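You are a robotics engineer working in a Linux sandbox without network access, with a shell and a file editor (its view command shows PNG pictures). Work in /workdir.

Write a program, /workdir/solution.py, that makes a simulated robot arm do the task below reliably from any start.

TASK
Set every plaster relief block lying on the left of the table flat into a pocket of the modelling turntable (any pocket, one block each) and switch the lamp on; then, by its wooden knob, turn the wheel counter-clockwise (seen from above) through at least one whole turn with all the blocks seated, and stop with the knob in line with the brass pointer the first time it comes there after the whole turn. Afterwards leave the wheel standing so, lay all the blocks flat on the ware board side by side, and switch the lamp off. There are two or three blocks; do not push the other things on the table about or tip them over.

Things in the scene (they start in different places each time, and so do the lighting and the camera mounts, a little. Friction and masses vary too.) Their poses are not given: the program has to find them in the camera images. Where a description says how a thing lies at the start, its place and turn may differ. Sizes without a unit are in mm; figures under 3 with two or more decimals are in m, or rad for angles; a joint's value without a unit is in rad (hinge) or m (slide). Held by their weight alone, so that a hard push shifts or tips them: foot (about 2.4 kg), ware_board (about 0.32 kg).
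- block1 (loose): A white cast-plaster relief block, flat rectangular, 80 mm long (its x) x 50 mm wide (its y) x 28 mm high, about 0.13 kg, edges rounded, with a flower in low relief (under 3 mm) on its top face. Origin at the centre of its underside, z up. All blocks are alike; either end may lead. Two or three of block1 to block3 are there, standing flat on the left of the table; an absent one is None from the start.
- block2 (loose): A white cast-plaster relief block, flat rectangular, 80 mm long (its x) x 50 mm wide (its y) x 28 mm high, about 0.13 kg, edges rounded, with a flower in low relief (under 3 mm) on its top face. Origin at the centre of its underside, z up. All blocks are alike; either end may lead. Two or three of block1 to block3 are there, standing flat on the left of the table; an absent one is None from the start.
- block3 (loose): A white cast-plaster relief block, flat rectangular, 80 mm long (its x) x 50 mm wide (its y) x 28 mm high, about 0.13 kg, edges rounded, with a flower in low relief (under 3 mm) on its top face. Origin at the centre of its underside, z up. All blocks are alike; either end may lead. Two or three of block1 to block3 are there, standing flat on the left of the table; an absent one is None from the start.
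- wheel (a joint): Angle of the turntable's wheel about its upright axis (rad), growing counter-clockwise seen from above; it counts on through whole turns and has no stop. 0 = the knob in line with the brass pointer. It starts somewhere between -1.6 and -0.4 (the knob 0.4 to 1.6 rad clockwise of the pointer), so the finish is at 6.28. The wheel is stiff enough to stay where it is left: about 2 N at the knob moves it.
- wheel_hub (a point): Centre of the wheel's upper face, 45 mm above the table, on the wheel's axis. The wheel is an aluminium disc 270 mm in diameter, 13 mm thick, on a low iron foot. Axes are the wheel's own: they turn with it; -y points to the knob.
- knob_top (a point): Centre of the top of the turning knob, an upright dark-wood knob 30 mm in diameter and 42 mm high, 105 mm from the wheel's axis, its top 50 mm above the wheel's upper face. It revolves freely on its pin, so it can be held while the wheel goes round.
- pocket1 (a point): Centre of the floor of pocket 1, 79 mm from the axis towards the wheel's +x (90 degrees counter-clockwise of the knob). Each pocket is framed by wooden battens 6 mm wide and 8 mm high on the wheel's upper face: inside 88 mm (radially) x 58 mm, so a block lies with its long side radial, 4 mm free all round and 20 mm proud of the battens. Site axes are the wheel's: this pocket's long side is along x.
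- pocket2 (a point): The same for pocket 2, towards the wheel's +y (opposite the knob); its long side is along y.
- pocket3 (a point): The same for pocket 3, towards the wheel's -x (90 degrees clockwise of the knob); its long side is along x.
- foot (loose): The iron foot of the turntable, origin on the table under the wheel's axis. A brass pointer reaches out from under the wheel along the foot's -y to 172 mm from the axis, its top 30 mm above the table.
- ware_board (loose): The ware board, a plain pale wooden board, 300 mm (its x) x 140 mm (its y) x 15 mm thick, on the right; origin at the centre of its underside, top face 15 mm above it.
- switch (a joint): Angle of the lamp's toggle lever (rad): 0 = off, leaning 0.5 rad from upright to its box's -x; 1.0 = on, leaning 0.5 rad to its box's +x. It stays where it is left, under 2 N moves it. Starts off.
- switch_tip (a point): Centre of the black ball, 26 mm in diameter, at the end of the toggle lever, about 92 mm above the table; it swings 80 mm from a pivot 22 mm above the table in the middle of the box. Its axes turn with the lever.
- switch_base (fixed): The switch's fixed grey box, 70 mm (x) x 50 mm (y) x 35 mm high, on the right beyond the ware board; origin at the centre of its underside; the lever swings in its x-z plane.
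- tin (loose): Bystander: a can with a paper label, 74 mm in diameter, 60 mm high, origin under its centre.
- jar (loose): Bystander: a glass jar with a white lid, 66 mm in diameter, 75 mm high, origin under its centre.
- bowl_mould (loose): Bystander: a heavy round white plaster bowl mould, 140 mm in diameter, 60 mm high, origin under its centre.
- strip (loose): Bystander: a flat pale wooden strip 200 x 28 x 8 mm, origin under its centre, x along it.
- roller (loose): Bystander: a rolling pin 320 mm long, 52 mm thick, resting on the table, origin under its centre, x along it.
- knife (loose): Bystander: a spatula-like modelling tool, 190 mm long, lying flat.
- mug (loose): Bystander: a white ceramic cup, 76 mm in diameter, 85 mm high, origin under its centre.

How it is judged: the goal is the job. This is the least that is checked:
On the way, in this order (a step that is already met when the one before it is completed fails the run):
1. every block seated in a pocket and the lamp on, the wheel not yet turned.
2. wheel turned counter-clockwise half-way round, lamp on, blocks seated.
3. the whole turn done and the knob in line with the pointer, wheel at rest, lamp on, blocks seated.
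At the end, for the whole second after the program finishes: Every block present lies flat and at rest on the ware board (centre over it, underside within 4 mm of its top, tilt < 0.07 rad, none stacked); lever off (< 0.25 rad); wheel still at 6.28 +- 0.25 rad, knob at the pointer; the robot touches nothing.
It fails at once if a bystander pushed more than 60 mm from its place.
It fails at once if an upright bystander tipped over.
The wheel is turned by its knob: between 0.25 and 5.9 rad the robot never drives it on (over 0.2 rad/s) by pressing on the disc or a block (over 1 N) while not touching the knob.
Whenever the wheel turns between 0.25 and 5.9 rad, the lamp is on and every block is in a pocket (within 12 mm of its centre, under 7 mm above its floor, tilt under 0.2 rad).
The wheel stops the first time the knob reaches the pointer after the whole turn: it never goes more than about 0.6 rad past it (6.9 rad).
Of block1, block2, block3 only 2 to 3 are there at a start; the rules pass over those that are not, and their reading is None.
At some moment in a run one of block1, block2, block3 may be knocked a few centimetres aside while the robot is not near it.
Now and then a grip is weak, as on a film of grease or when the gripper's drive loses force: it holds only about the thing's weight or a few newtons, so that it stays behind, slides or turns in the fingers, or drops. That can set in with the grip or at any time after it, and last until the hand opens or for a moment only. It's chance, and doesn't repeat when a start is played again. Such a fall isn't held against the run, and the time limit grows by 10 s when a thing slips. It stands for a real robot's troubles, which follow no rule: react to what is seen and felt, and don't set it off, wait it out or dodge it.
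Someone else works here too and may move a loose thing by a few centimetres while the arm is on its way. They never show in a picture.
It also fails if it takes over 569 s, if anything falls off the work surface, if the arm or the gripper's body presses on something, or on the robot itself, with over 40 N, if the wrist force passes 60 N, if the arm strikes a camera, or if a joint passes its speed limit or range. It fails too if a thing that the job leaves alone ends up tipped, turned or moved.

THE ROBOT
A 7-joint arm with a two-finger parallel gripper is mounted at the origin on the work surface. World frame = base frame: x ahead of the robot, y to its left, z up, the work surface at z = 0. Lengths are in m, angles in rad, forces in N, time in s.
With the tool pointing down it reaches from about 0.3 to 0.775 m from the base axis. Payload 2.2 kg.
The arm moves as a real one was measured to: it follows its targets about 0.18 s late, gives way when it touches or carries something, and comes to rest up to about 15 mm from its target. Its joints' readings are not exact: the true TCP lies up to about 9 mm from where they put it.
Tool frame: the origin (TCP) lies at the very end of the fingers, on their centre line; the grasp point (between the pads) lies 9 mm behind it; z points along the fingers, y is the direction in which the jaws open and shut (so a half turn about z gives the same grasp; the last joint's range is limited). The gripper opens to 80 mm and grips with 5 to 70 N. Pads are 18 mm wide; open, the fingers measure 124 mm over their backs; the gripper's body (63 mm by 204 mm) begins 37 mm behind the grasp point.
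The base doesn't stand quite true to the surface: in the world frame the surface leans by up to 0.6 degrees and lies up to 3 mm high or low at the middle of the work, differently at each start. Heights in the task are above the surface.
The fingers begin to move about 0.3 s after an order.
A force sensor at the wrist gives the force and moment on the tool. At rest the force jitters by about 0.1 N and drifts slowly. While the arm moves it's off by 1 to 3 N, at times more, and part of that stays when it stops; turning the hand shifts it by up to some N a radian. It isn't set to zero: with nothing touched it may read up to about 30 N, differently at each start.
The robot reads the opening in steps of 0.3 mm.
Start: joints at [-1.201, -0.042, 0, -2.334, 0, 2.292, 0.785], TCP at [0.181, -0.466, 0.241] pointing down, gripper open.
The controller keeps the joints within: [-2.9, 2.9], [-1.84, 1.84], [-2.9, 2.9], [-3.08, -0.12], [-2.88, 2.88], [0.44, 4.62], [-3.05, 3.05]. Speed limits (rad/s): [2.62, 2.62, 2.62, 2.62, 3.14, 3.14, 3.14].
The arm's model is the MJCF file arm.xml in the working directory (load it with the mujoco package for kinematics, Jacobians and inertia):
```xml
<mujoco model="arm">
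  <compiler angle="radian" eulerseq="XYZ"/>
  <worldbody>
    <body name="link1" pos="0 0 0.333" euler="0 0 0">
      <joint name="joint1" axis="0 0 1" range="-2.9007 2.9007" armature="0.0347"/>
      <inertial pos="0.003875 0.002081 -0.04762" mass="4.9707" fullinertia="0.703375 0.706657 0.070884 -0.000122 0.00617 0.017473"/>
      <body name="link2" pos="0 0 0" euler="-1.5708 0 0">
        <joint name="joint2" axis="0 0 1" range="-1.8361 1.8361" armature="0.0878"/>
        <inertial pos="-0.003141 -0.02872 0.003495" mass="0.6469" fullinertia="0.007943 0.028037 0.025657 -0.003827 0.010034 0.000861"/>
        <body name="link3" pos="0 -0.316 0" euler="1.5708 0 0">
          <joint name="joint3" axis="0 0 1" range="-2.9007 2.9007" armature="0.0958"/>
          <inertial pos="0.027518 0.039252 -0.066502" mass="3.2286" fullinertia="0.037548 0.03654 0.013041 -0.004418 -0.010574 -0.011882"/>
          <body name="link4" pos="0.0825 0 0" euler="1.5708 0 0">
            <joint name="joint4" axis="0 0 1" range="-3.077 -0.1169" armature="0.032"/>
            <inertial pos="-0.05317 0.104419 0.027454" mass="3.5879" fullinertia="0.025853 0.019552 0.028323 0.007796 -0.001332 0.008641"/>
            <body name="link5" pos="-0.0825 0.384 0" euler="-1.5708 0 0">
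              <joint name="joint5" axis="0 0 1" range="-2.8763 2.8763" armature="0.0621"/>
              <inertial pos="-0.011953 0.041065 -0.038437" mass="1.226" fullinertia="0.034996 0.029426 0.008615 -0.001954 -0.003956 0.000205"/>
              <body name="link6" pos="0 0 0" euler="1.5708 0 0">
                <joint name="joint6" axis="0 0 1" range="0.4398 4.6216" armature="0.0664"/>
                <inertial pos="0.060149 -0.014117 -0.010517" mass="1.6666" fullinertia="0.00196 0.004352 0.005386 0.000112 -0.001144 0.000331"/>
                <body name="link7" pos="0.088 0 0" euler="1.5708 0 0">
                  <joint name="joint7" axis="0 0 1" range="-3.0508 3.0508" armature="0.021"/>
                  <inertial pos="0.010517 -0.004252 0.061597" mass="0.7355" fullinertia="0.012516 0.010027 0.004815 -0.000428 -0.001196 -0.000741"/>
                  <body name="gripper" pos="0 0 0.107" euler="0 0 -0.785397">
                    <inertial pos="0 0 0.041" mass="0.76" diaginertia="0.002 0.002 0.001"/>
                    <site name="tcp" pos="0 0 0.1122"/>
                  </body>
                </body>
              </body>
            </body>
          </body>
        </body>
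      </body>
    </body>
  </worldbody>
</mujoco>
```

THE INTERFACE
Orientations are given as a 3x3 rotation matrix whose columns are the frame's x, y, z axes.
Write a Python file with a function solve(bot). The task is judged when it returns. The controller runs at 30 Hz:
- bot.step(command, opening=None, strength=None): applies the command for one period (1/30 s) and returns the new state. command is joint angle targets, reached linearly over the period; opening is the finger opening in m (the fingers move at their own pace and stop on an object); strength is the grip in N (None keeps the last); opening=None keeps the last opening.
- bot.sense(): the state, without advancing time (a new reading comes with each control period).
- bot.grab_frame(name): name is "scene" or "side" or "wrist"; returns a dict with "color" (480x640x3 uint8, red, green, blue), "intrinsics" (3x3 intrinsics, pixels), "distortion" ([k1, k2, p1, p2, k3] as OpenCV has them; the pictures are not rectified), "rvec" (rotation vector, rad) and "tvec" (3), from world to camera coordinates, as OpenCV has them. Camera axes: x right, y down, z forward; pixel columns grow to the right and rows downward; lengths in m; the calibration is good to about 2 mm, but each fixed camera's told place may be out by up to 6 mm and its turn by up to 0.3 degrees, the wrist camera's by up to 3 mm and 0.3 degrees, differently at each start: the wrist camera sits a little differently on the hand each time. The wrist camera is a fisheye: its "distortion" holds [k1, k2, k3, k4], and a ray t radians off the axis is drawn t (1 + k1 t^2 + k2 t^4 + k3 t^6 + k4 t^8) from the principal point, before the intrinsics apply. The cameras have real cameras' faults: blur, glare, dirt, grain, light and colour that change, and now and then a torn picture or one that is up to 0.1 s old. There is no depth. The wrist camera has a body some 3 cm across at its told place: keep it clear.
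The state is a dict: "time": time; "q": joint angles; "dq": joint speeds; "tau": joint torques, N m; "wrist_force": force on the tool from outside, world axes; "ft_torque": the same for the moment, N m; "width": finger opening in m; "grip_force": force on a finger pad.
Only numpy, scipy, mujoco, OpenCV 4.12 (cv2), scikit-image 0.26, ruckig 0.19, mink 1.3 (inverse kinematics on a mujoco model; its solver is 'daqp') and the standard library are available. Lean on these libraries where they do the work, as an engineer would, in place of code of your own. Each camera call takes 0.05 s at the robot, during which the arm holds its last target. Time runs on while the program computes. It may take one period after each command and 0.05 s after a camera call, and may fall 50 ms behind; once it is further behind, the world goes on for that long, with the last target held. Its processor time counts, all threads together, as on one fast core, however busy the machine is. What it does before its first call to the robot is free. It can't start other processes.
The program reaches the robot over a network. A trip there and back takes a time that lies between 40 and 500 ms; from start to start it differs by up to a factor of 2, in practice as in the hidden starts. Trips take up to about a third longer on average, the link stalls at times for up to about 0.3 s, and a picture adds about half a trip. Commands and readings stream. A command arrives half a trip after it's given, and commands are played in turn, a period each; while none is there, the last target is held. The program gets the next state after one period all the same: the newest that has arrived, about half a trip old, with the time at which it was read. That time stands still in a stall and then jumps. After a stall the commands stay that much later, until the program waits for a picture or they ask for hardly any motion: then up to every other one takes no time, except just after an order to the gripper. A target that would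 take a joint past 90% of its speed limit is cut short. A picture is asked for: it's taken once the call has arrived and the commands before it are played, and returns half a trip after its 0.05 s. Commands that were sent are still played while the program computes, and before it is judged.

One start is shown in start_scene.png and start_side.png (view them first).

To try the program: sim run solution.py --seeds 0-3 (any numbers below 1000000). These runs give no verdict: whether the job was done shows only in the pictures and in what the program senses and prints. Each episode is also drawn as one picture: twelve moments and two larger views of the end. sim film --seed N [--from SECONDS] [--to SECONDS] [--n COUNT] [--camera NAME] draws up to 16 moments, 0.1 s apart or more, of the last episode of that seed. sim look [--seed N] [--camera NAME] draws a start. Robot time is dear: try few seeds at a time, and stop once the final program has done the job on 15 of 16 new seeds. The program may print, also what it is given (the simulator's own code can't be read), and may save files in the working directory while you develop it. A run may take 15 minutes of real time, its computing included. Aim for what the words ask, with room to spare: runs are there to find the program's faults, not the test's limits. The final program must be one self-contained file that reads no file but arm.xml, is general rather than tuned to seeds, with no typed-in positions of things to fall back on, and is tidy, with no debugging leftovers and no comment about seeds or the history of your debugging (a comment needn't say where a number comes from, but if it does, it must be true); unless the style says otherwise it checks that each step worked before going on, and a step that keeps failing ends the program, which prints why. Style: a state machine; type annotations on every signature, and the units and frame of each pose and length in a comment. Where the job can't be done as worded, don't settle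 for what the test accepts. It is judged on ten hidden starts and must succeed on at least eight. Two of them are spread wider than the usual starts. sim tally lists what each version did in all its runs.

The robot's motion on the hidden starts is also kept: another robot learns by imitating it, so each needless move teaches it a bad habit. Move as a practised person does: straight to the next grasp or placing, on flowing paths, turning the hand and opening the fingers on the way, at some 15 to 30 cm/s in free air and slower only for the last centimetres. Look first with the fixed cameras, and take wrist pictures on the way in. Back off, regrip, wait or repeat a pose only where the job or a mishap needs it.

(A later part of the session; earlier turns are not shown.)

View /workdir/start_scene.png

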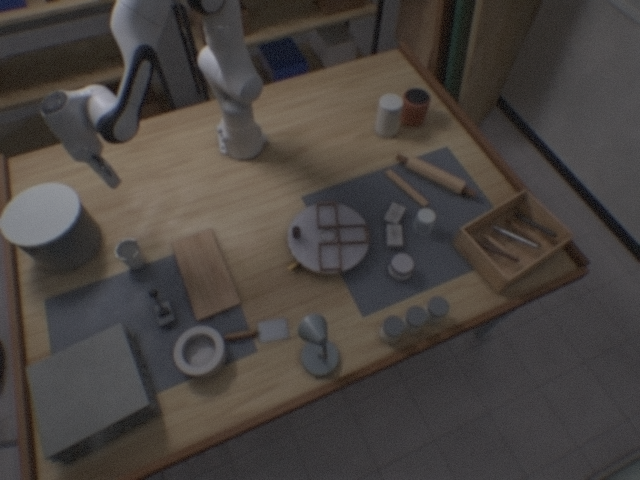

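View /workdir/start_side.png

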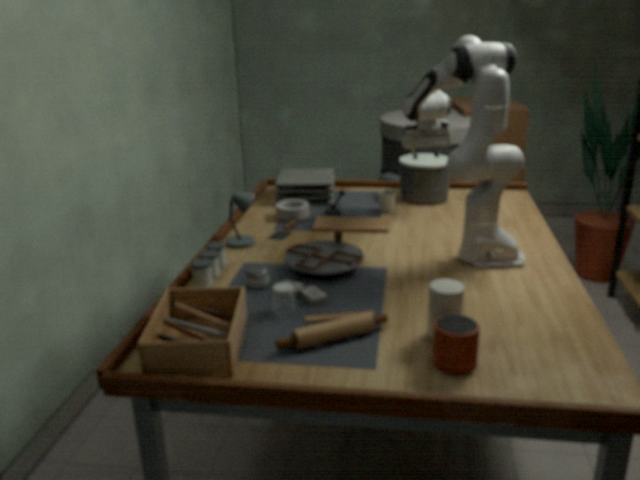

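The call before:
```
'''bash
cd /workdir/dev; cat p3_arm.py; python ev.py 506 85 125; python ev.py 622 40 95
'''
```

```text

# --------------------------------------------------------------------------------------- arm

PERIOD = 1 / 30      # s
FREE_SPEED = 0.27    # m/s
NEAR_SPEED = 0.06    # m/s, for the last centimetres
KNOB_SPEED = 0.10    # m/s, round the wheel
TURN_LEVER = 0.17    # m of path that one radian of hand rotation counts for
ACCELERATION = 0.7   # m/s^2
JERK = 4.0           # m/s^3

# The servo is a joint spring plus a Cartesian spring at the flange, working against dry friction.
# Joint targets are led so as to cancel the sag and lag that these estimates predict.
JOINT_STIFFNESS = np.diag([40.0, 30.0, 50.0, 25.0, 35.0, 25.0, 10.0])  # N m/rad
JOINT_DAMPING = np.diag([4.0, 6.0, 5.0, 5.0, 3.0, 2.0, 1.0])           # N m s/rad
FLANGE_STIFFNESS = np.diag([400.0] * 3 + [15.0] * 3)                   # N/m, N m/rad
FLANGE_DAMPING = np.diag([37.0] * 3 + [2.0] * 3)                       # N s/m, N m s/rad
TORQUE_BIAS = np.array([-0.45, -1.25, -0.3, 1.0, 0.0, 0.05, -0.06])    # N m
FRICTION = np.array([0.7, 1.2, 0.0, 0.95, 0.5, 0.56, 0.51])            # N m


@dataclass
class Leg:
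    """A straight stretch of a path."""
    goal: Hand
    blend: float = 0.0  # m before its end at which the next leg starts
    slow: float = 0.0   # m at its end that are covered slowly


def profile(length: float, speed: float, slow: float = 0.0) -> Array:
    """Distance (m) at each period of a rest-to-rest move at `speed` (m/s), its last `slow` m gently."""
    def stretch(start: tuple[float, float], end: tuple[float, float], limit: float) -> ruckig.Trajectory:
        request, result = ruckig.InputParameter(1), ruckig.Trajectory(1)
        request.current_position, request.current_velocity = [start[0]], [start[1]]
        request.target_position, request.target_velocity = [end[0]], [end[1]]
        request.max_velocity, request.max_acceleration, request.max_jerk = [limit], [ACCELERATION], [JERK]
        ruckig.Ruckig(1).calculate(request, result)
        return result

    if slow and length > slow + 0.012:
        handover = (length - slow, NEAR_SPEED)
        parts = [stretch((0, 0), handover, speed), stretch(handover, (length, 0), NEAR_SPEED)]
    else:
        parts = [stretch((0, 0), (length, 0), NEAR_SPEED if slow else speed)]
    duration, first = sum(part.duration for part in parts), parts[0].duration
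    return np.array([(parts[0].at_time(t) if t <= first else parts[-1].at_time(t - first))[0][0]
                     for t in np.linspace(0, duration, int(duration / PERIOD) + 2)])


def flowing_path(start: Hand, legs: Sequence[Leg]) -> Array:
    """One `Hand` per period along overlapping legs, so that corners are rounded without a stop."""
    path, previous, begin = np.array([start]), start, 0
    for leg in legs:
        change, previous = leg.goal - previous, leg.goal
        length = max(np.linalg.norm(change[:3]), TURN_LEVER * np.abs(change[3:]).max())
        if length < 1e-4:
            continue
        covered = profile(length, FREE_SPEED, leg.slow)
        path = np.pad(path, ((0, max(0, begin + len(covered) - len(path))), (0, 0)), "edge")
        share = np.pad(covered / length, (begin, len(path) - begin - len(covered)), "edge")
        path = path + np.outer(share, change)
        begin += int(np.searchsorted(covered, length - leg.blend - 1e-6))
    return path


class Arm:
    """Streams hand poses to the robot and works its gripper and cameras."""

    def __init__(self, bot: Any) -> None:
        self.model = mujoco.MjModel.from_xml_path("arm.xml")
        self.data = mujoco.MjData(self.model)
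        self.solver = mink.Configuration(self.model)
        self.reach_task = mink.FrameTask("tcp", "site", position_cost=1.0, orientation_cost=0.3)
        self.elbow_task = mink.PostureTask(self.model, cost=np.array([0, 0, 0.1, 0, 0, 0, 0]))
        self.bot = bot
        self.state = bot.sense()
        self.solver.update(self.state["q"])
        self.elbow_task.set_target(self.state["q"])
        tool = self.tool()
        self.hand = np.array([*tool[:3, 3], yaw_of(tool), 0.0])  # where the TCP is meant to be
        self.joint_speed = np.zeros(7)                           # rad/s, as meant
        self.sliding = -np.clip(TORQUE_BIAS / np.maximum(FRICTION, 1e-6), -1, 1)  # -1..1 per joint
        self.load = np.zeros(3)                                  # N, world: force the tool exerts
        self.free_force = self.state["wrist_force"]              # N, world: reading when untouched
        self.order: tuple[float | None, float | None] = (None, None)  # opening (m) and grip (N) to send

    def tool(self) -> Pose:
        """The tool frame according to the newest joint readings."""
        self.data.qpos[:] = self.state["q"]
        mujoco.mj_kinematics(self.model, self.data)
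        pose = make_pose(self.data.site("tcp").xpos)
        pose[:3, :3] = self.data.site("tcp").xmat.reshape(3, 3)
        return pose

    def lead(self, q: Array, speed: Array, acceleration: Array) -> Array:
        """How far (rad) the joint targets must lead `q` for the arm to be at `q`."""
        model, data = self.model, self.data
        data.qpos[:] = q
        mujoco.mj_forward(model, data)
        flange, tip, torque = np.zeros((6, 7)), np.zeros((3, 7)), np.zeros(7)
        mujoco.mj_jacBody(model, data, flange[:3], flange[3:], model.body("gripper").id)
        mujoco.mj_jacSite(model, data, tip, None, model.site("tcp").id)
        mujoco.mj_mulM(model, data, torque, acceleration)
        torque += (JOINT_DAMPING + flange.T @ FLANGE_DAMPING @ flange) @ speed
        torque += TORQUE_BIAS + FRICTION * self.sliding + tip.T @ self.load
        return np.linalg.solve(JOINT_STIFFNESS + flange.T @ FLANGE_STIFFNESS @ flange, torque)

    def send(self, hand: Hand) -> None:
        """Spend one period going to `hand`."""
        before = self.solver.q
        self.reach_task.set_target(mink.SE3.from_matrix(tool_pose(hand)))
        for _ in range(2):
            step = mink.solve_ik(self.solver, [self.reach_task, self.elbow_task], 1.0, "daqp", 1e-5)
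            self.solver.integrate_inplace(step, 1.0)
        q = self.solver.q
        speed = (q - before) / PERIOD
        acceleration = np.clip((speed - self.joint_speed) / PERIOD, -4.0, 4.0)
        self.sliding = np.clip(self.sliding + np.clip((q - before) / 0.0004, -0.5, 0.5), -1, 1)
        self.hand, self.joint_speed = np.array(hand), speed
        self.state = self.bot.step(q + self.lead(q, speed, acceleration), *self.order)
        self.order = (None, None)

    def follow(self, path: Array, alarm: Callable[[], bool] | None = None,
               each: Callable[[int], None] | None = None) -> bool:
        """Run along a path, calling `each` with the index; if `alarm` goes off, brake and return False."""
        index, pace, stopped = 0.0, 1.0, False
        while index < len(path) - 1 and pace > 0.01:
            stopped = stopped or (alarm is not None and alarm())
            pace -= 0.1 * stopped
            if each is not None:
                each(int(index))
            index = min(index + pace, len(path) - 1)
            low = min(int(index), len(path) - 2)
            self.send(path[low] + (index - low) * (path[low + 1] - path[low]))
        return not stopped

    def move(self, legs: Sequence[Leg], alarm: Callable[[], bool] | None = None,
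             opening: float | None = None) -> bool:
        """Flow through the legs; False if `alarm` stopped the move.

        The fingers go to `opening` (m) on the way, once they have risen clear of where they were.
        """
        path = flowing_path(self.hand, legs)
        clear = int(np.argmax(path[:, 2] > path[0, 2] + 0.02))

        def on_the_way(index: int) -> None:
            if opening is not None and index == clear:
                self.fingers(opening)

        return self.follow(path, alarm, on_the_way)

    def hold(self, seconds: float, until: Callable[[], bool] | None = None) -> bool:
        """Stand still for `seconds`, or just until the condition holds (then True)."""
        for _ in range(round(seconds / PERIOD)):
            self.send(self.hand)
            if until is not None and until():
                return True
        return False

    def at_rest(self) -> bool:
        """Whether the newest readings show the arm standing near where it is meant to be."""
        return bool(np.abs(self.state["dq"]).max() < 0.02
                    and np.linalg.norm(self.tool()[:3, 3] - self.hand[:3]) < 0.02)

    def pushed(self) -> bool:
        """Whether the wrist feels far more force than it did at the last wrist picture."""
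        return bool(np.linalg.norm(self.state["wrist_force"] - self.free_force) > 12.0)

    def fingers(self, opening: float, strength: float | None = None) -> None:
        """Order an opening (m) and a grip (N); the order goes out with the next period."""
        self.order = (opening, strength)

    def grip(self, strength: float, width: float) -> bool:
        """Close with `strength` (N); True once the pads press on something `width` m wide."""
        def closed() -> bool:
            widths.append(self.state["width"])
            still = len(widths) > 3 and abs(widths[-4] - widths[-1]) < 0.0005
            pressing = still and self.holds(width, 0.003) and self.state["grip_force"] > 1.0
            return pressing or widths[-1] < width - 0.008 or (widths[-1] > width + 0.006 and self.pushed())

        widths: list[float] = []
        self.fingers(0.0, strength)
        self.hold(2.5, closed)
        return self.holds(width, 0.004)

    def holds(self, width: float, slack: float = 0.006) -> bool:
        """Whether the opening is that of a thing `width` m wide, within `slack` (m)."""
        return abs(self.state["width"] - width) < slack

    def release(self, opening: float) -> None:
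        """Open to `opening` (m) and give the fingers time to come away."""
        self.fingers(opening)
        self.hold(0.3)
        self.load = np.zeros(3)
        self.hold(0.1)

    def picture(self, camera: str, count: int = 1) -> View:
        """The mean of `count` pictures from a fixed camera."""
        frames = [self.bot.grab_frame(camera) for _ in range(count)]
        self.state = self.bot.sense()
        return View({**frames[0], "color": np.mean([f["color"] for f in frames], axis=0)}, 1.0)

    def look(self, holding: bool = False) -> View:
        """A wrist picture with the gripper's own parts hidden, short of the edges of a held thing."""
        self.hold(0.17)
        view = View(self.bot.grab_frame("wrist"), 0.8)
        self.state = self.bot.sense()
        self.free_force = self.state["wrist_force"]
        tool, pad = self.tool(), self.state["width"] / 2
        inner = pad + (0.006 if holding else -0.004)
        parts = [((0.0, 0.019), (y, y + 0.03), (-0.06, -0.046)) for y in np.arange(-0.12, 0.1, 0.03)]
        for side in (-1, 1):
            parts += [((-0.011, 0.011), (side * inner, side * (pad + 0.018)), (-0.02, 0.0)),
                      ((-0.011, 0.012), (side * (pad + 0.012), side * (pad + 0.03)), (-0.06, -0.022))]
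        for part in parts:
            view.hide(apply(tool, np.array(list(itertools.product(*part)))))
        return view


class Orbit:
    """Kalman estimate of the centre of the circle that the gripped knob holds the hand to."""

    def __init__(self, centre: Array) -> None:
        self.centre = centre[:2].copy()           # m, world x and y
        self.covariance = 0.004 ** 2 * np.eye(2)  # m^2

    def update(self, position: Array) -> None:
        """Take in one reading of the TCP's position (m, world)."""
        radius = np.linalg.norm(position[:2] - self.centre)
        outwards = (position[:2] - self.centre) / radius
        self.covariance += 0.0003 ** 2 * np.eye(2)
        gain = self.covariance @ outwards / (outwards @ self.covariance @ outwards + 0.002 ** 2)
        self.centre += gain * (radius - KNOB_ORBIT)
        self.covariance -= np.outer(gain, outwards @ self.covariance)


# ---------------------------------------------------------------------------------- planning

GRASP_HEIGHT = 0.015  # m from a block's underside up to the TCP
BLOCK_GRIP = 45.0     # N
KNOB_GRIP = 25.0      # N
KNOB_WIDTH = 0.029    # m: the opening read with the pads pressing on the knob
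ROOM = 0.009          # m wanted between the hand and anything it should not touch
TIGHT = 0.003         # m; with less room than this the hand may well touch
ARM_REACH = 0.775     # m from the base axis; what stands beyond it is not mapped
SLIDES = (0.0, 0.008, -0.008, 0.016, -0.016, 0.023, -0.023)  # m along a block from its middle to the pads
END_SLIDES = (0.023, -0.023, 0.030, -0.030, 0.036, -0.036)   # the same, where nothing else fits
STANCES = ((0.0, 0.068), (0.0, 0.060), (0.003, 0.062), (-0.003, 0.062),
           (0.010, 0.079), (-0.010, 0.079))                  # m off the block's centre line, and opening


@dataclass
class Grasp:
    """Where the hand goes to take a block, and how good that is."""
    hand: Hand
    opening: float  # m
    room: float     # m between the hand and the nearest other thing
    cost: float


def room_around(hand: Hand, opening: float, obstacles: Array) -> float:
    """Least distance (m) from the fingers, body or camera to points on things' tops (m, world).

    It is the more negative the more they overlap.
    """
    x, y, z = apply(np.linalg.inv(tool_pose(hand)), obstacles).T
    pad = opening / 2
    # Centre x, centre y, half x, half y and height above the TCP of each part's underside.
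    parts = [(0, 0, 0.009, pad + 0.015, 0.0), (0, 0, 0.010, pad + 0.022, 0.022),
             (0, 0, 0.0315, 0.102, 0.046), (0.0705, -0.012, 0.018, 0.018, 0.075)]
    outside = np.array([[np.abs(x - cx) - hx, np.abs(y - cy) - hy, height + z]
                        for cx, cy, hx, hy, height in parts])
    distance = np.linalg.norm(np.maximum(outside, 0), axis=1) + np.minimum(outside.max(axis=1), 0)
    return float(distance.min(initial=1.0) - 0.0002 * np.sum(distance < 0))


def beside(block: Pose, obstacles: Array, distance: float) -> Array:
    """The obstacle points within `distance` (m) of a block that are high enough to meet the hand."""
    near = np.linalg.norm(obstacles[:, :2] - block[:2, 3], axis=1) < distance
    return obstacles[near & (obstacles[:, 2] > block[2, 3] + GRASP_HEIGHT - ROOM)]


def yaw_choices(position: Array, yaw: float, period: float = np.pi) -> list[float]:
    """The yaws (rad) a multiple of `period` from `yaw` that the last joint allows at `position` (m)."""
    bearing = np.arctan2(position[1], position[0])
    options = wrap(yaw, period) + period * np.arange(-2, 3)
    return [float(y) for y in options if abs(np.pi / 4 + bearing - y) < 2.85]


def overreach(hand: Hand) -> float:
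    """How far (m) the gripper's body or its camera sticks out beyond the mapped part of the table."""
    corners = [(x, y, -0.046) for x in (-0.032, 0.032) for y in (-0.102, 0.102)] + [(0.09, -0.012, -0.09)]
    radius = np.linalg.norm(apply(tool_pose(hand), np.array(corners))[:, :2], axis=1).max()
< truncated lines 294-326 >
...se stands free, with room for a plain grasp."""
    hands = (np.array([*apply(block, np.array([slide, 0.0, GRASP_HEIGHT])), yaw, roll])
             for slide in (0.0, 0.016, -0.016) for roll in (0.0, 0.2, -0.2)
             for yaw in yaw_choices(block[:3, 3], yaw_of(block)))
    return clearance(block, obstacles) > ROOM and any(room_around(h, 0.068, obstacles) > ROOM for h in hands)


def plan_push(block: Pose, obstacles: Array, yaw: float, towards: Pose) -> tuple[Hand, Hand] | None:
    """Start and end of a short push, fingers shut, that slides a hemmed-in block towards free room.

    Little turning from `yaw` (rad) and a push in the direction of `towards` are preferred.
    """
    obstacles, options = beside(block, obstacles, 0.26), []
    least = min(clearance(block, obstacles), 0.002) - 0.003
    for side in range(4):
        course = yaw_of(block) + side * np.pi / 2
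        track = (make_pose(d * heading(course)) @ block for d in np.arange(0.01, 0.14, 0.01))
        free = itertools.takewhile(lambda pose: clearance(pose, obstacles) > least, track)
        if (goal := next((pose for pose in free if graspable(pose, obstacles)), None)) is None:
            continue
        stroke = np.array([*(min(apart(block, goal), 0.06) + 0.017) * heading(course), 0.0, 0.0])
        for y, aside, roll in itertools.product(yaw_choices(block[:3, 3], course, np.pi / 2),
                                                (0.0, 0.008, -0.008, 0.016, -0.016), (0.0, 0.2, -0.2)):
            behind = np.array([-BLOCK[side % 2] / 2 - 0.022, aside, GRASP_HEIGHT])
            start = np.array([*apply(make_pose(block[:3, 3], course), behind), y, roll])
            room = min(room_around(hand, 0.0, obstacles) for hand in np.linspace(start, start + stroke, 5))
            cost = (0.3 * abs(y - yaw) + 70 * abs(aside) + 7 * abs(roll) + 350 * max(0.0, ROOM - room)
                    + 60 * overreach(start) + 10 * (apart(block, goal) + apart(goal, towards)))
            if room > TIGHT:
                options.append((cost, (start, start + stroke)))
    return min(options, key=lambda option: option[0], default=(0.0, None))[1]


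def raised(hand: Hand, z: float) -> Hand:
    """The same hand pose at height `z` (m, world)."""
    return np.array([hand[0], hand[1], z, hand[3], hand[4]])


def backed_off(hand: Hand, distance: float) -> Hand:
    """The hand pose `distance` m back along its fingers."""
    return np.array([*apply(tool_pose(hand), np.array([0.0, 0.0, -distance])), hand[3], hand[4]])


def route(start: Hand, goal: Hand, obstacles: Array, hanging: float) -> list[Leg]:
    """Legs from `start` to `goal`, no higher than the things on the way need.

    `hanging` is how far (m) a held thing reaches below the TCP.
    """
    stops = [start, goal]
    middle = (start + goal) / 2
    inward = 0.34 / np.linalg.norm(middle[:2])
    if inward > 1 and np.linalg.norm((goal - start)[:2]) > 0.3:  # swing round the robot's own base
        middle[:2] *= inward
        stops.insert(1, middle)
    track = np.vstack([np.linspace(a, b, 20) for a, b in itertools.pairwise(stops)])
    distance = np.linalg.norm(track[:, None, :2] - obstacles[:, :2], axis=2)
    needed = np.where(distance < 0.07, obstacles[:, 2] + hanging + 0.022,
                      np.where(distance < 0.125, obstacles[:, 2] - 0.025, 0.0)).max(axis=1, initial=0.0)
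    if np.linalg.norm((goal - start)[:2]) < 0.01 and abs(goal[3] - start[3]) < 0.1:
        return [Leg(goal)]
    floor = 0.095
    while np.any(np.linspace(max(start[2], floor), max(goal[2], floor), len(track)) < needed):
        floor += 0.005
    heights = np.linspace(max(start[2], floor), max(goal[2], floor), len(stops))
    rise = heights[0] - start[2]
    legs = [Leg(backed_off(start, rise), min(0.04, 0.6 * rise))]
    legs += [Leg(raised(stop, z), 0.055) for stop, z in zip(stops[1:], heights[1:])]
    legs[-1].blend = 0.035
    return legs + [Leg(goal)]

  85.5 k2074 f17   rest err [ 1.6 -1.   9.3]
  85.5 k2074 f17 PICK
  89.0 k2159 f18     fit batten sup 0.80 vis 0.62 [0.5152 0.0671 0.0504] yaw 0.009 tilt 0.001
  89.0 k2159 f18     fit batten sup 0.68 vis 0.72 [0.5154 0.0799 0.0507] yaw 0.014 tilt 0.001
  89.0 k2159 f18     fit batten sup 0.52 vis 0.74 [0.5153 0.0933 0.0507] yaw 0.015 tilt 0.001
  89.0 k2159 f18     fit block_ sup 0.98 vis 1.00 [0.5177 0.1463 0.0541] yaw 1.585 tilt 0.008 tr 0.37
  89.0 k2159 f18   descend [0.5179 0.1449 0.0654 1.5852 0.    ]
  91.4 k2228 f18   grip True w 0.0496 f 44.9 err [ 0.6  1.5 -1.3]
  91.4 k2228 f18   angle 6.253
  91.4 k2228 f18 LAY
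  95.0 k2316 f19     fit block_ sup 0.86 vis 0.78 [ 0.4177 -0.2832  0.1188] yaw 1.466 tilt 0.028 tr 0.42 tr 0.71
  95.0 k2316 f19     fit block_ sup 0.77 vis 0.86 [ 0.4179 -0.2736  0.1183] yaw 1.458 tilt 0.042 tr 0.24 tr 0.36
  95.0 k2316 f19     fit board_ sup 0.61 vis 0.75 [ 0.4395 -0.2873  0.0019] yaw -0.125 tilt 0.000
  95.0 k2316 f19     fit block_ sup 0.99 vis 0.82 [ 0.3416 -0.2784  0.0236] yaw 1.447 tilt 0.007 tr 0.67
  95.0 k2316 f19   set_down Hold(grip=array([-0.0005, -0.0016,  0.0189]), swing=np.float64(-0.024725485993763452), lean=np.float64(-0.01681746417921207))
  95.0 k2316 f19   descend [ 0.4406 -0.2884  0.0295  1.4456  0.    ]
  97.2 k2376 f19   rest err [ 1.9 -0.2  8.6]
  97.2 k2376 f19 PICK
 100.5 k2455 f20     fit batten sup 0.96 vis 0.50 [0.5185 0.066  0.0502] yaw -0.007 tilt 0.001
 100.5 k2455 f20     fit batten sup 0.65 vis 0.64 [0.5436 0.0657 0.0506] yaw -0.003 tilt 0.001
 100.5 k2455 f20     fit batten sup 0.61 vis 0.70 [0.5676 0.0657 0.0508] yaw -0.002 tilt 0.001
 100.5 k2455 f20     fit block_ sup 0.88 vis 1.00 [0.5997 0.0699 0.0537] yaw -0.004 tilt 0.019 tr 0.55
 100.5 k2455 f20   descend [ 0.5981  0.0698  0.0652 -0.0037  0.    ]
 103.0 k2523 f20   grip True w 0.0496 f 45.0 err [ 0.8 -0.1 -1.5]
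 103.0 k2523 f20   angle 6.238
 103.0 k2523 f20 LAY
 106.5 k2604 f21     fit block_ sup 0.85 vis 0.77 [ 0.5169 -0.2977  0.1179] yaw 1.460 tilt 0.028 tr 0.38 tr 0.73
 106.5 k2604 f21     fit block_ sup 0.79 vis 0.60 [ 0.5161 -0.3083  0.117 ] yaw 1.448 tilt 0.023 tr 0.17 tr 0.44
 106.5 k2604 f21     fit board_ sup 0.79 vis 0.53 [ 0.4345 -0.2857 -0.0025] yaw -0.124 tilt 0.000
 106.5 k2604 f21     fit block_ sup 0.90 vis 0.83 [ 0.4419 -0.2894  0.025 ] yaw 1.425 tilt 0.003 tr 0.62 tr 0.12
 106.5 k2604 f21   set_down Hold(grip=array([ 0.0007, -0.0017,  0.0182]), swing=np.float64(-0.028127649985637087), lean=np.float64(-0.00149081442898705))
 106.5 k2604 f21   descend [ 0.5156 -0.2956  0.0243  1.4465  0.    ]
 109.5 k2686 f21 !! 109.5 s, LAY: the block stopped 14 mm too high
 109.5 k2686 f21 LAY
 111.3 k2720 f22     fit block_ sup 0.83 vis 0.76 [ 0.5112 -0.2949  0.1163] yaw 1.460 tilt 0.041 tr 0.39 tr 0.70
 111.3 k2720 f22     fit block_ sup 0.69 vis 0.52 [ 0.5108 -0.3052  0.1168] yaw 1.453 tilt 0.033 tr 0.18 tr 0.42
 111.3 k2720 f22     fit board_ sup 0.80 vis 0.58 [ 0.4355 -0.286  -0.0041] yaw -0.125 tilt 0.000
 111.3 k2720 f22     fit block_ sup 0.93 vis 0.67 [ 0.4413 -0.2898  0.0242] yaw 1.423 tilt 0.001 tr 0.60 tr 0.11
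 111.3 k2720 f22   set_down Hold(grip=array([ 0.0009, -0.0018,  0.0182]), swing=np.float64(-0.04174420406913056), lean=np.float64(-0.0029686248797475595))
 111.3 k2720 f22   descend [ 0.5166 -0.296   0.0232  1.4461  0.    ]
 114.2 k2801 f22 !! 114.2 s, LAY: the block stopped 15 mm too high
 114.2 k2801 f22 LAY
 116.1 k2835 f23     fit block_ sup 0.83 vis 0.70 [ 0.5126 -0.2945  0.1153] yaw 1.455 tilt 0.038 tr 0.37 tr 0.73
 116.1 k2835 f23     fit block_ sup 0.60 vis 0.51 [ 0.5118 -0.3051  0.1151] yaw 1.448 tilt 0.052 tr 0.19 tr 0.43
 116.1 k2835 f23     fit board_ sup 0.81 vis 0.58 [ 0.4355 -0.286  -0.004 ] yaw -0.125 tilt 0.000
 116.1 k2835 f23     fit block_ sup 0.94 vis 0.68 [ 0.4416 -0.2895  0.0247] yaw 1.424 tilt 0.002 tr 0.62 tr 0.12
 116.1 k2835 f23   set_down Hold(grip=array([ 0.0003, -0.0015,  0.0172]), swing=np.float64(-0.03883759320772585), lean=np.float64(-0.006531650917032845))
 116.1 k2835 f23   descend [ 0.5162 -0.2965  0.0223  1.4461  0.    ]
 119.0 k2916 f23 !! 119.0 s, LAY: the block stopped 16 mm too high
 119.0 k2916 f23 LAY
 120.8 k2950 f24     fit block_ sup 0.80 vis 0.67 [ 0.5138 -0.2956  0.1159] yaw 1.439 tilt 0.053 tr 0.42 tr 0.44
 120.8 k2950 f24     fit block_ sup 0.77 vis 0.51 [ 0.5113 -0.3037  0.1174] yaw 1.443 tilt 0.061 tr 0.28 tr 0.46
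 120.8 k2950 f24     fit board_ sup 0.81 vis 0.58 [ 0.4355 -0.286  -0.0041] yaw -0.125 tilt 0.000
 120.8 k2950 f24     fit block_ sup 0.78 vis 0.75 [ 0.4401 -0.291   0.0221] yaw 1.428 tilt 0.009 tr 0.62
 120.8 k2950 f24   set_down Hold(grip=array([ 0.0014, -0.0004,  0.0169]), swing=np.float64(-0.04860916681512918), lean=np.float64(-0.026502543584493957))
 120.8 k2950 f24   descend [ 0.515  -0.2955  0.0226  1.4461  0.    ]
 123.9 k3031 f24 !! 123.9 s, LAY: the block stopped 15 mm too high
 123.9 k3031 f24 LAY
  40.1 k 900 f 9     fit batten sup 0.97 vis 0.80 [ 0.526  -0.0254  0.0486] yaw -1.186 tilt 0.000
  40.1 k 900 f 9     fit batten sup 0.97 vis 0.80 [ 0.526  -0.0254  0.0486] yaw -1.186 tilt 0.000
  40.1 k 900 f 9     fit batten sup 0.60 vis 0.88 [ 0.5502 -0.0848  0.0489] yaw -1.185 tilt 0.000
  40.1 k 900 f 9     fit block_ sup 0.91 vis 1.00 [0.4971 0.0447 0.0473] yaw 1.961 tilt 0.011 tr 0.33
  40.1 k 900 f 9     see_pointer (1.2501421789261835, 0.18247714155989847)
  40.1 k 900 f 9   descend [ 0.4287 -0.0649  0.0826 -0.0403  0.    ]
  43.6 k 997 f 9   grip True w 0.0286 f 25.0 err [ 0.5 -0.5  0.3]
  53.4 k1265 f10     fit batten sup 0.91 vis 0.19 [ 0.5236 -0.0244  0.0482] yaw 0.201 tilt 0.000
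  53.4 k1265 f10     fit batten sup 0.32 vis 0.37 [ 0.5379 -0.089   0.0515] yaw 0.199 tilt 0.001
  53.4 k1265 f10     fit batten sup 0.92 vis 0.19 [ 0.5236 -0.0239  0.0481] yaw 0.196 tilt 0.001
  53.4 k1265 f10     see_pointer (0.37088269598851337, -6.1807081656196905)
  53.4 k1265 f10 !! 53.4 s, TURN: the knob was not seen in line with the pointer
  53.4 k1265 f10 TURN
  56.0 k1313 f11     fit batten sup 0.98 vis 0.79 [ 0.5261 -0.0256  0.0484] yaw 0.186 tilt 0.001
  56.0 k1313 f11     fit batten sup 0.40 vis 0.85 [0.5141 0.037  0.0483] yaw -1.382 tilt 0.001
  56.0 k1313 f11     fit batten sup 0.69 vis 0.83 [ 0.5313 -0.0244  0.0476] yaw 0.186 tilt 0.000
  56.0 k1313 f11     fit block_ sup 0.92 vis 1.00 [ 0.4496 -0.0393  0.0461] yaw 0.187 tilt 0.005 tr 0.50
  56.0 k1313 f11     see_pointer (1.063890130660412, -6.095576714664833)
  56.0 k1313 f11   angle 6.281
  56.0 k1313 f11 PICK
  58.8 k1352 f12     fit batten sup 0.95 vis 0.60 [ 0.5233 -0.0234  0.0468] yaw 0.187 tilt 0.001
  58.8 k1352 f12     fit batten sup 0.40 vis 0.46 [ 0.5272 -0.0445  0.0472] yaw 0.186 tilt 0.000
  58.8 k1352 f12     fit batten sup 0.49 vis 0.43 [ 0.5192 -0.0023  0.0472] yaw 0.186 tilt 0.000
  58.8 k1352 f12     fit block_ sup 0.97 vis 1.00 [ 0.447  -0.0374  0.0479] yaw 0.189 tilt 0.026 tr 0.62
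  58.8 k1352 f12   descend [ 0.4462 -0.0374  0.0618  0.1889  0.    ]
  61.3 k1424 f12   grip True w 0.0496 f 45.0 err [ 0.9 -0.  -0.3]
  61.3 k1424 f12   angle 6.282
  61.3 k1424 f12 LAY
  64.6 k1496 f13     fit block_ sup 0.80 vis 0.78 [ 0.3933 -0.3858  0.1154] yaw 1.546 tilt 0.019 tr 0.49 tr 0.74
  64.6 k1496 f13     fit block_ sup 0.62 vis 0.86 [ 0.3932 -0.3737  0.1154] yaw 1.535 tilt 0.030 tr 0.34 tr 0.50
  64.6 k1496 f13     fit board_ sup 0.78 vis 0.73 [ 0.4297 -0.3897  0.0054] yaw -0.057 tilt 0.001
  64.6 k1496 f13   set_down Hold(grip=array([ 0.0016, -0.0028,  0.0204]), swing=np.float64(-0.01274128236439408), lean=np.float64(-0.013712679198852018))
  64.6 k1496 f13   descend [ 0.3924 -0.3862  0.034   1.5137  0.    ]
  66.8 k1561 f13   rest err [ 0.9 -1.2  1.2]
  66.8 k1561 f13 PICK
  70.7 k1645 f14     fit batten sup 0.83 vis 0.52 [ 0.5161 -0.0223  0.0488] yaw 0.179 tilt 0.002
  70.7 k1645 f14     fit batten sup 0.42 vis 0.48 [ 0.4943 -0.026   0.0485] yaw 0.165 tilt 0.001
  70.7 k1645 f14     fit batten sup 0.31 vis 0.59 [ 0.5261 -0.0206  0.0486] yaw 0.165 tilt 0.001
  70.7 k1645 f14     fit block_ sup 0.98 vis 1.00 [0.5022 0.0582 0.0494] yaw 1.753 tilt 0.005 tr 0.54
  70.7 k1645 f14   descend [0.5023 0.0579 0.0638 1.7527 0.    ]
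  73.2 k1716 f14   grip True w 0.0496 f 45.0 err [ 0.6  0.5 -1. ]
  73.2 k1716 f14   angle 6.274
  73.2 k1716 f14 LAY
  77.0 k1801 f15     fit block_ sup 0.75 vis 0.81 [ 0.4669 -0.3915  0.1173] yaw 1.508 tilt 0.013 tr 0.50 tr 0.66
  77.0 k1801 f15     fit block_ sup 0.65 vis 0.83 [ 0.4671 -0.3779  0.1204] yaw 1.519 tilt 0.005 tr 0.29 tr 0.53
  77.0 k1801 f15     fit board_ sup 0.67 vis 0.78 [ 0.4302 -0.3877  0.0033] yaw -0.045 tilt 0.000
  77.0 k1801 f15     fit block_ sup 0.33 vis 0.71 [ 0.4458 -0.3714  0.0157] yaw 0.507 tilt 0.003
  77.0 k1801 f15   set_down Hold(grip=array([ 0.0001, -0.0029,  0.0222]), swing=np.float64(-0.008592796677379092), lean=np.float64(-0.010495021482756382))
  77.0 k1801 f15   descend [ 0.4728 -0.3898  0.0336  1.5254  0.    ]
  80.0 k1882 f15 !! 80.0 s, LAY: the block stopped 29 mm too high
  80.0 k1882 f15 LAY
  82.1 k1916 f16     fit block_ sup 0.81 vis 0.81 [ 0.4675 -0.3886  0.1188] yaw 1.527 tilt 0.018 tr 0.50 tr 0.61
  82.1 k1916 f16     fit block_ sup 0.72 vis 0.87 [ 0.4676 -0.3769  0.1197] yaw 1.521 tilt 0.016 tr 0.32 tr 0.56
  82.1 k1916 f16     fit board_ sup 0.66 vis 0.78 [ 0.4302 -0.3876  0.0031] yaw -0.046 tilt 0.000
  82.1 k1916 f16     fit block_ sup 0.64 vis 0.87 [ 0.3764 -0.3786  0.0031] yaw -0.016 tilt 0.013 tr -0.02
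  82.1 k1916 f16   set_down Hold(grip=array([-0.0001, -0.0027,  0.0216]), swing=np.float64(-0.002114068155190809), lean=np.float64(-0.019899400601190453))
  82.1 k1916 f16   descend [ 0.4724 -0.3897  0.0328  1.5248  0.    ]
  85.0 k1997 f16 !! 85.0 s, LAY: the block stopped 29 mm too high
  85.0 k1997 f16 LAY
  87.1 k2031 f17     fit block_ sup 0.85 vis 0.79 [ 0.4677 -0.3885  0.1193] yaw 1.526 tilt 0.023 tr 0.54 tr 0.64
  87.1 k2031 f17     fit block_ sup 0.68 vis 0.87 [ 0.4678 -0.3769  0.1195] yaw 1.526 tilt 0.007 tr 0.34 tr 0.51
  87.1 k2031 f17     fit board_ sup 0.65 vis 0.78 [ 0.4302 -0.3877  0.0031] yaw -0.046 tilt 0.000
  87.1 k2031 f17   set_down Hold(grip=array([-0.0002, -0.0027,  0.021 ]), swing=np.float64(0.0013302688256476179), lean=np.float64(-0.02445251353973162))
  87.1 k2031 f17   descend [ 0.4724 -0.3897  0.0322  1.5246  0.    ]
  90.0 k2112 f17 !! 90.0 s, LAY: the block stopped 29 mm too high
  90.0 k2112 f17 LAY
  92.0 k2146 f18     fit block_ sup 0.83 vis 0.79 [ 0.4678 -0.3881  0.12  ] yaw 1.525 tilt 0.023 tr 0.55 tr 0.69
  92.0 k2146 f18     fit block_ sup 0.61 vis 0.87 [ 0.468  -0.3767  0.1203] yaw 1.523 tilt 0.012 tr 0.32 tr 0.53
  92.0 k2146 f18     fit board_ sup 0.66 vis 0.78 [ 0.4302 -0.3877  0.0031] yaw -0.046 tilt 0.000
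  92.0 k2146 f18   set_down Hold(grip=array([-0.0005, -0.0027,  0.02  ]), swing=np.float64(0.0021872242480533545), lean=np.float64(-0.024760561935817684))
  92.0 k2146 f18   descend [ 0.4723 -0.3901  0.0313  1.5248  0.    ]
  94.9 k2227 f18 !! 94.9 s, LAY: the block stopped 29 mm too high
  94.9 k2227 f18 LAY
```

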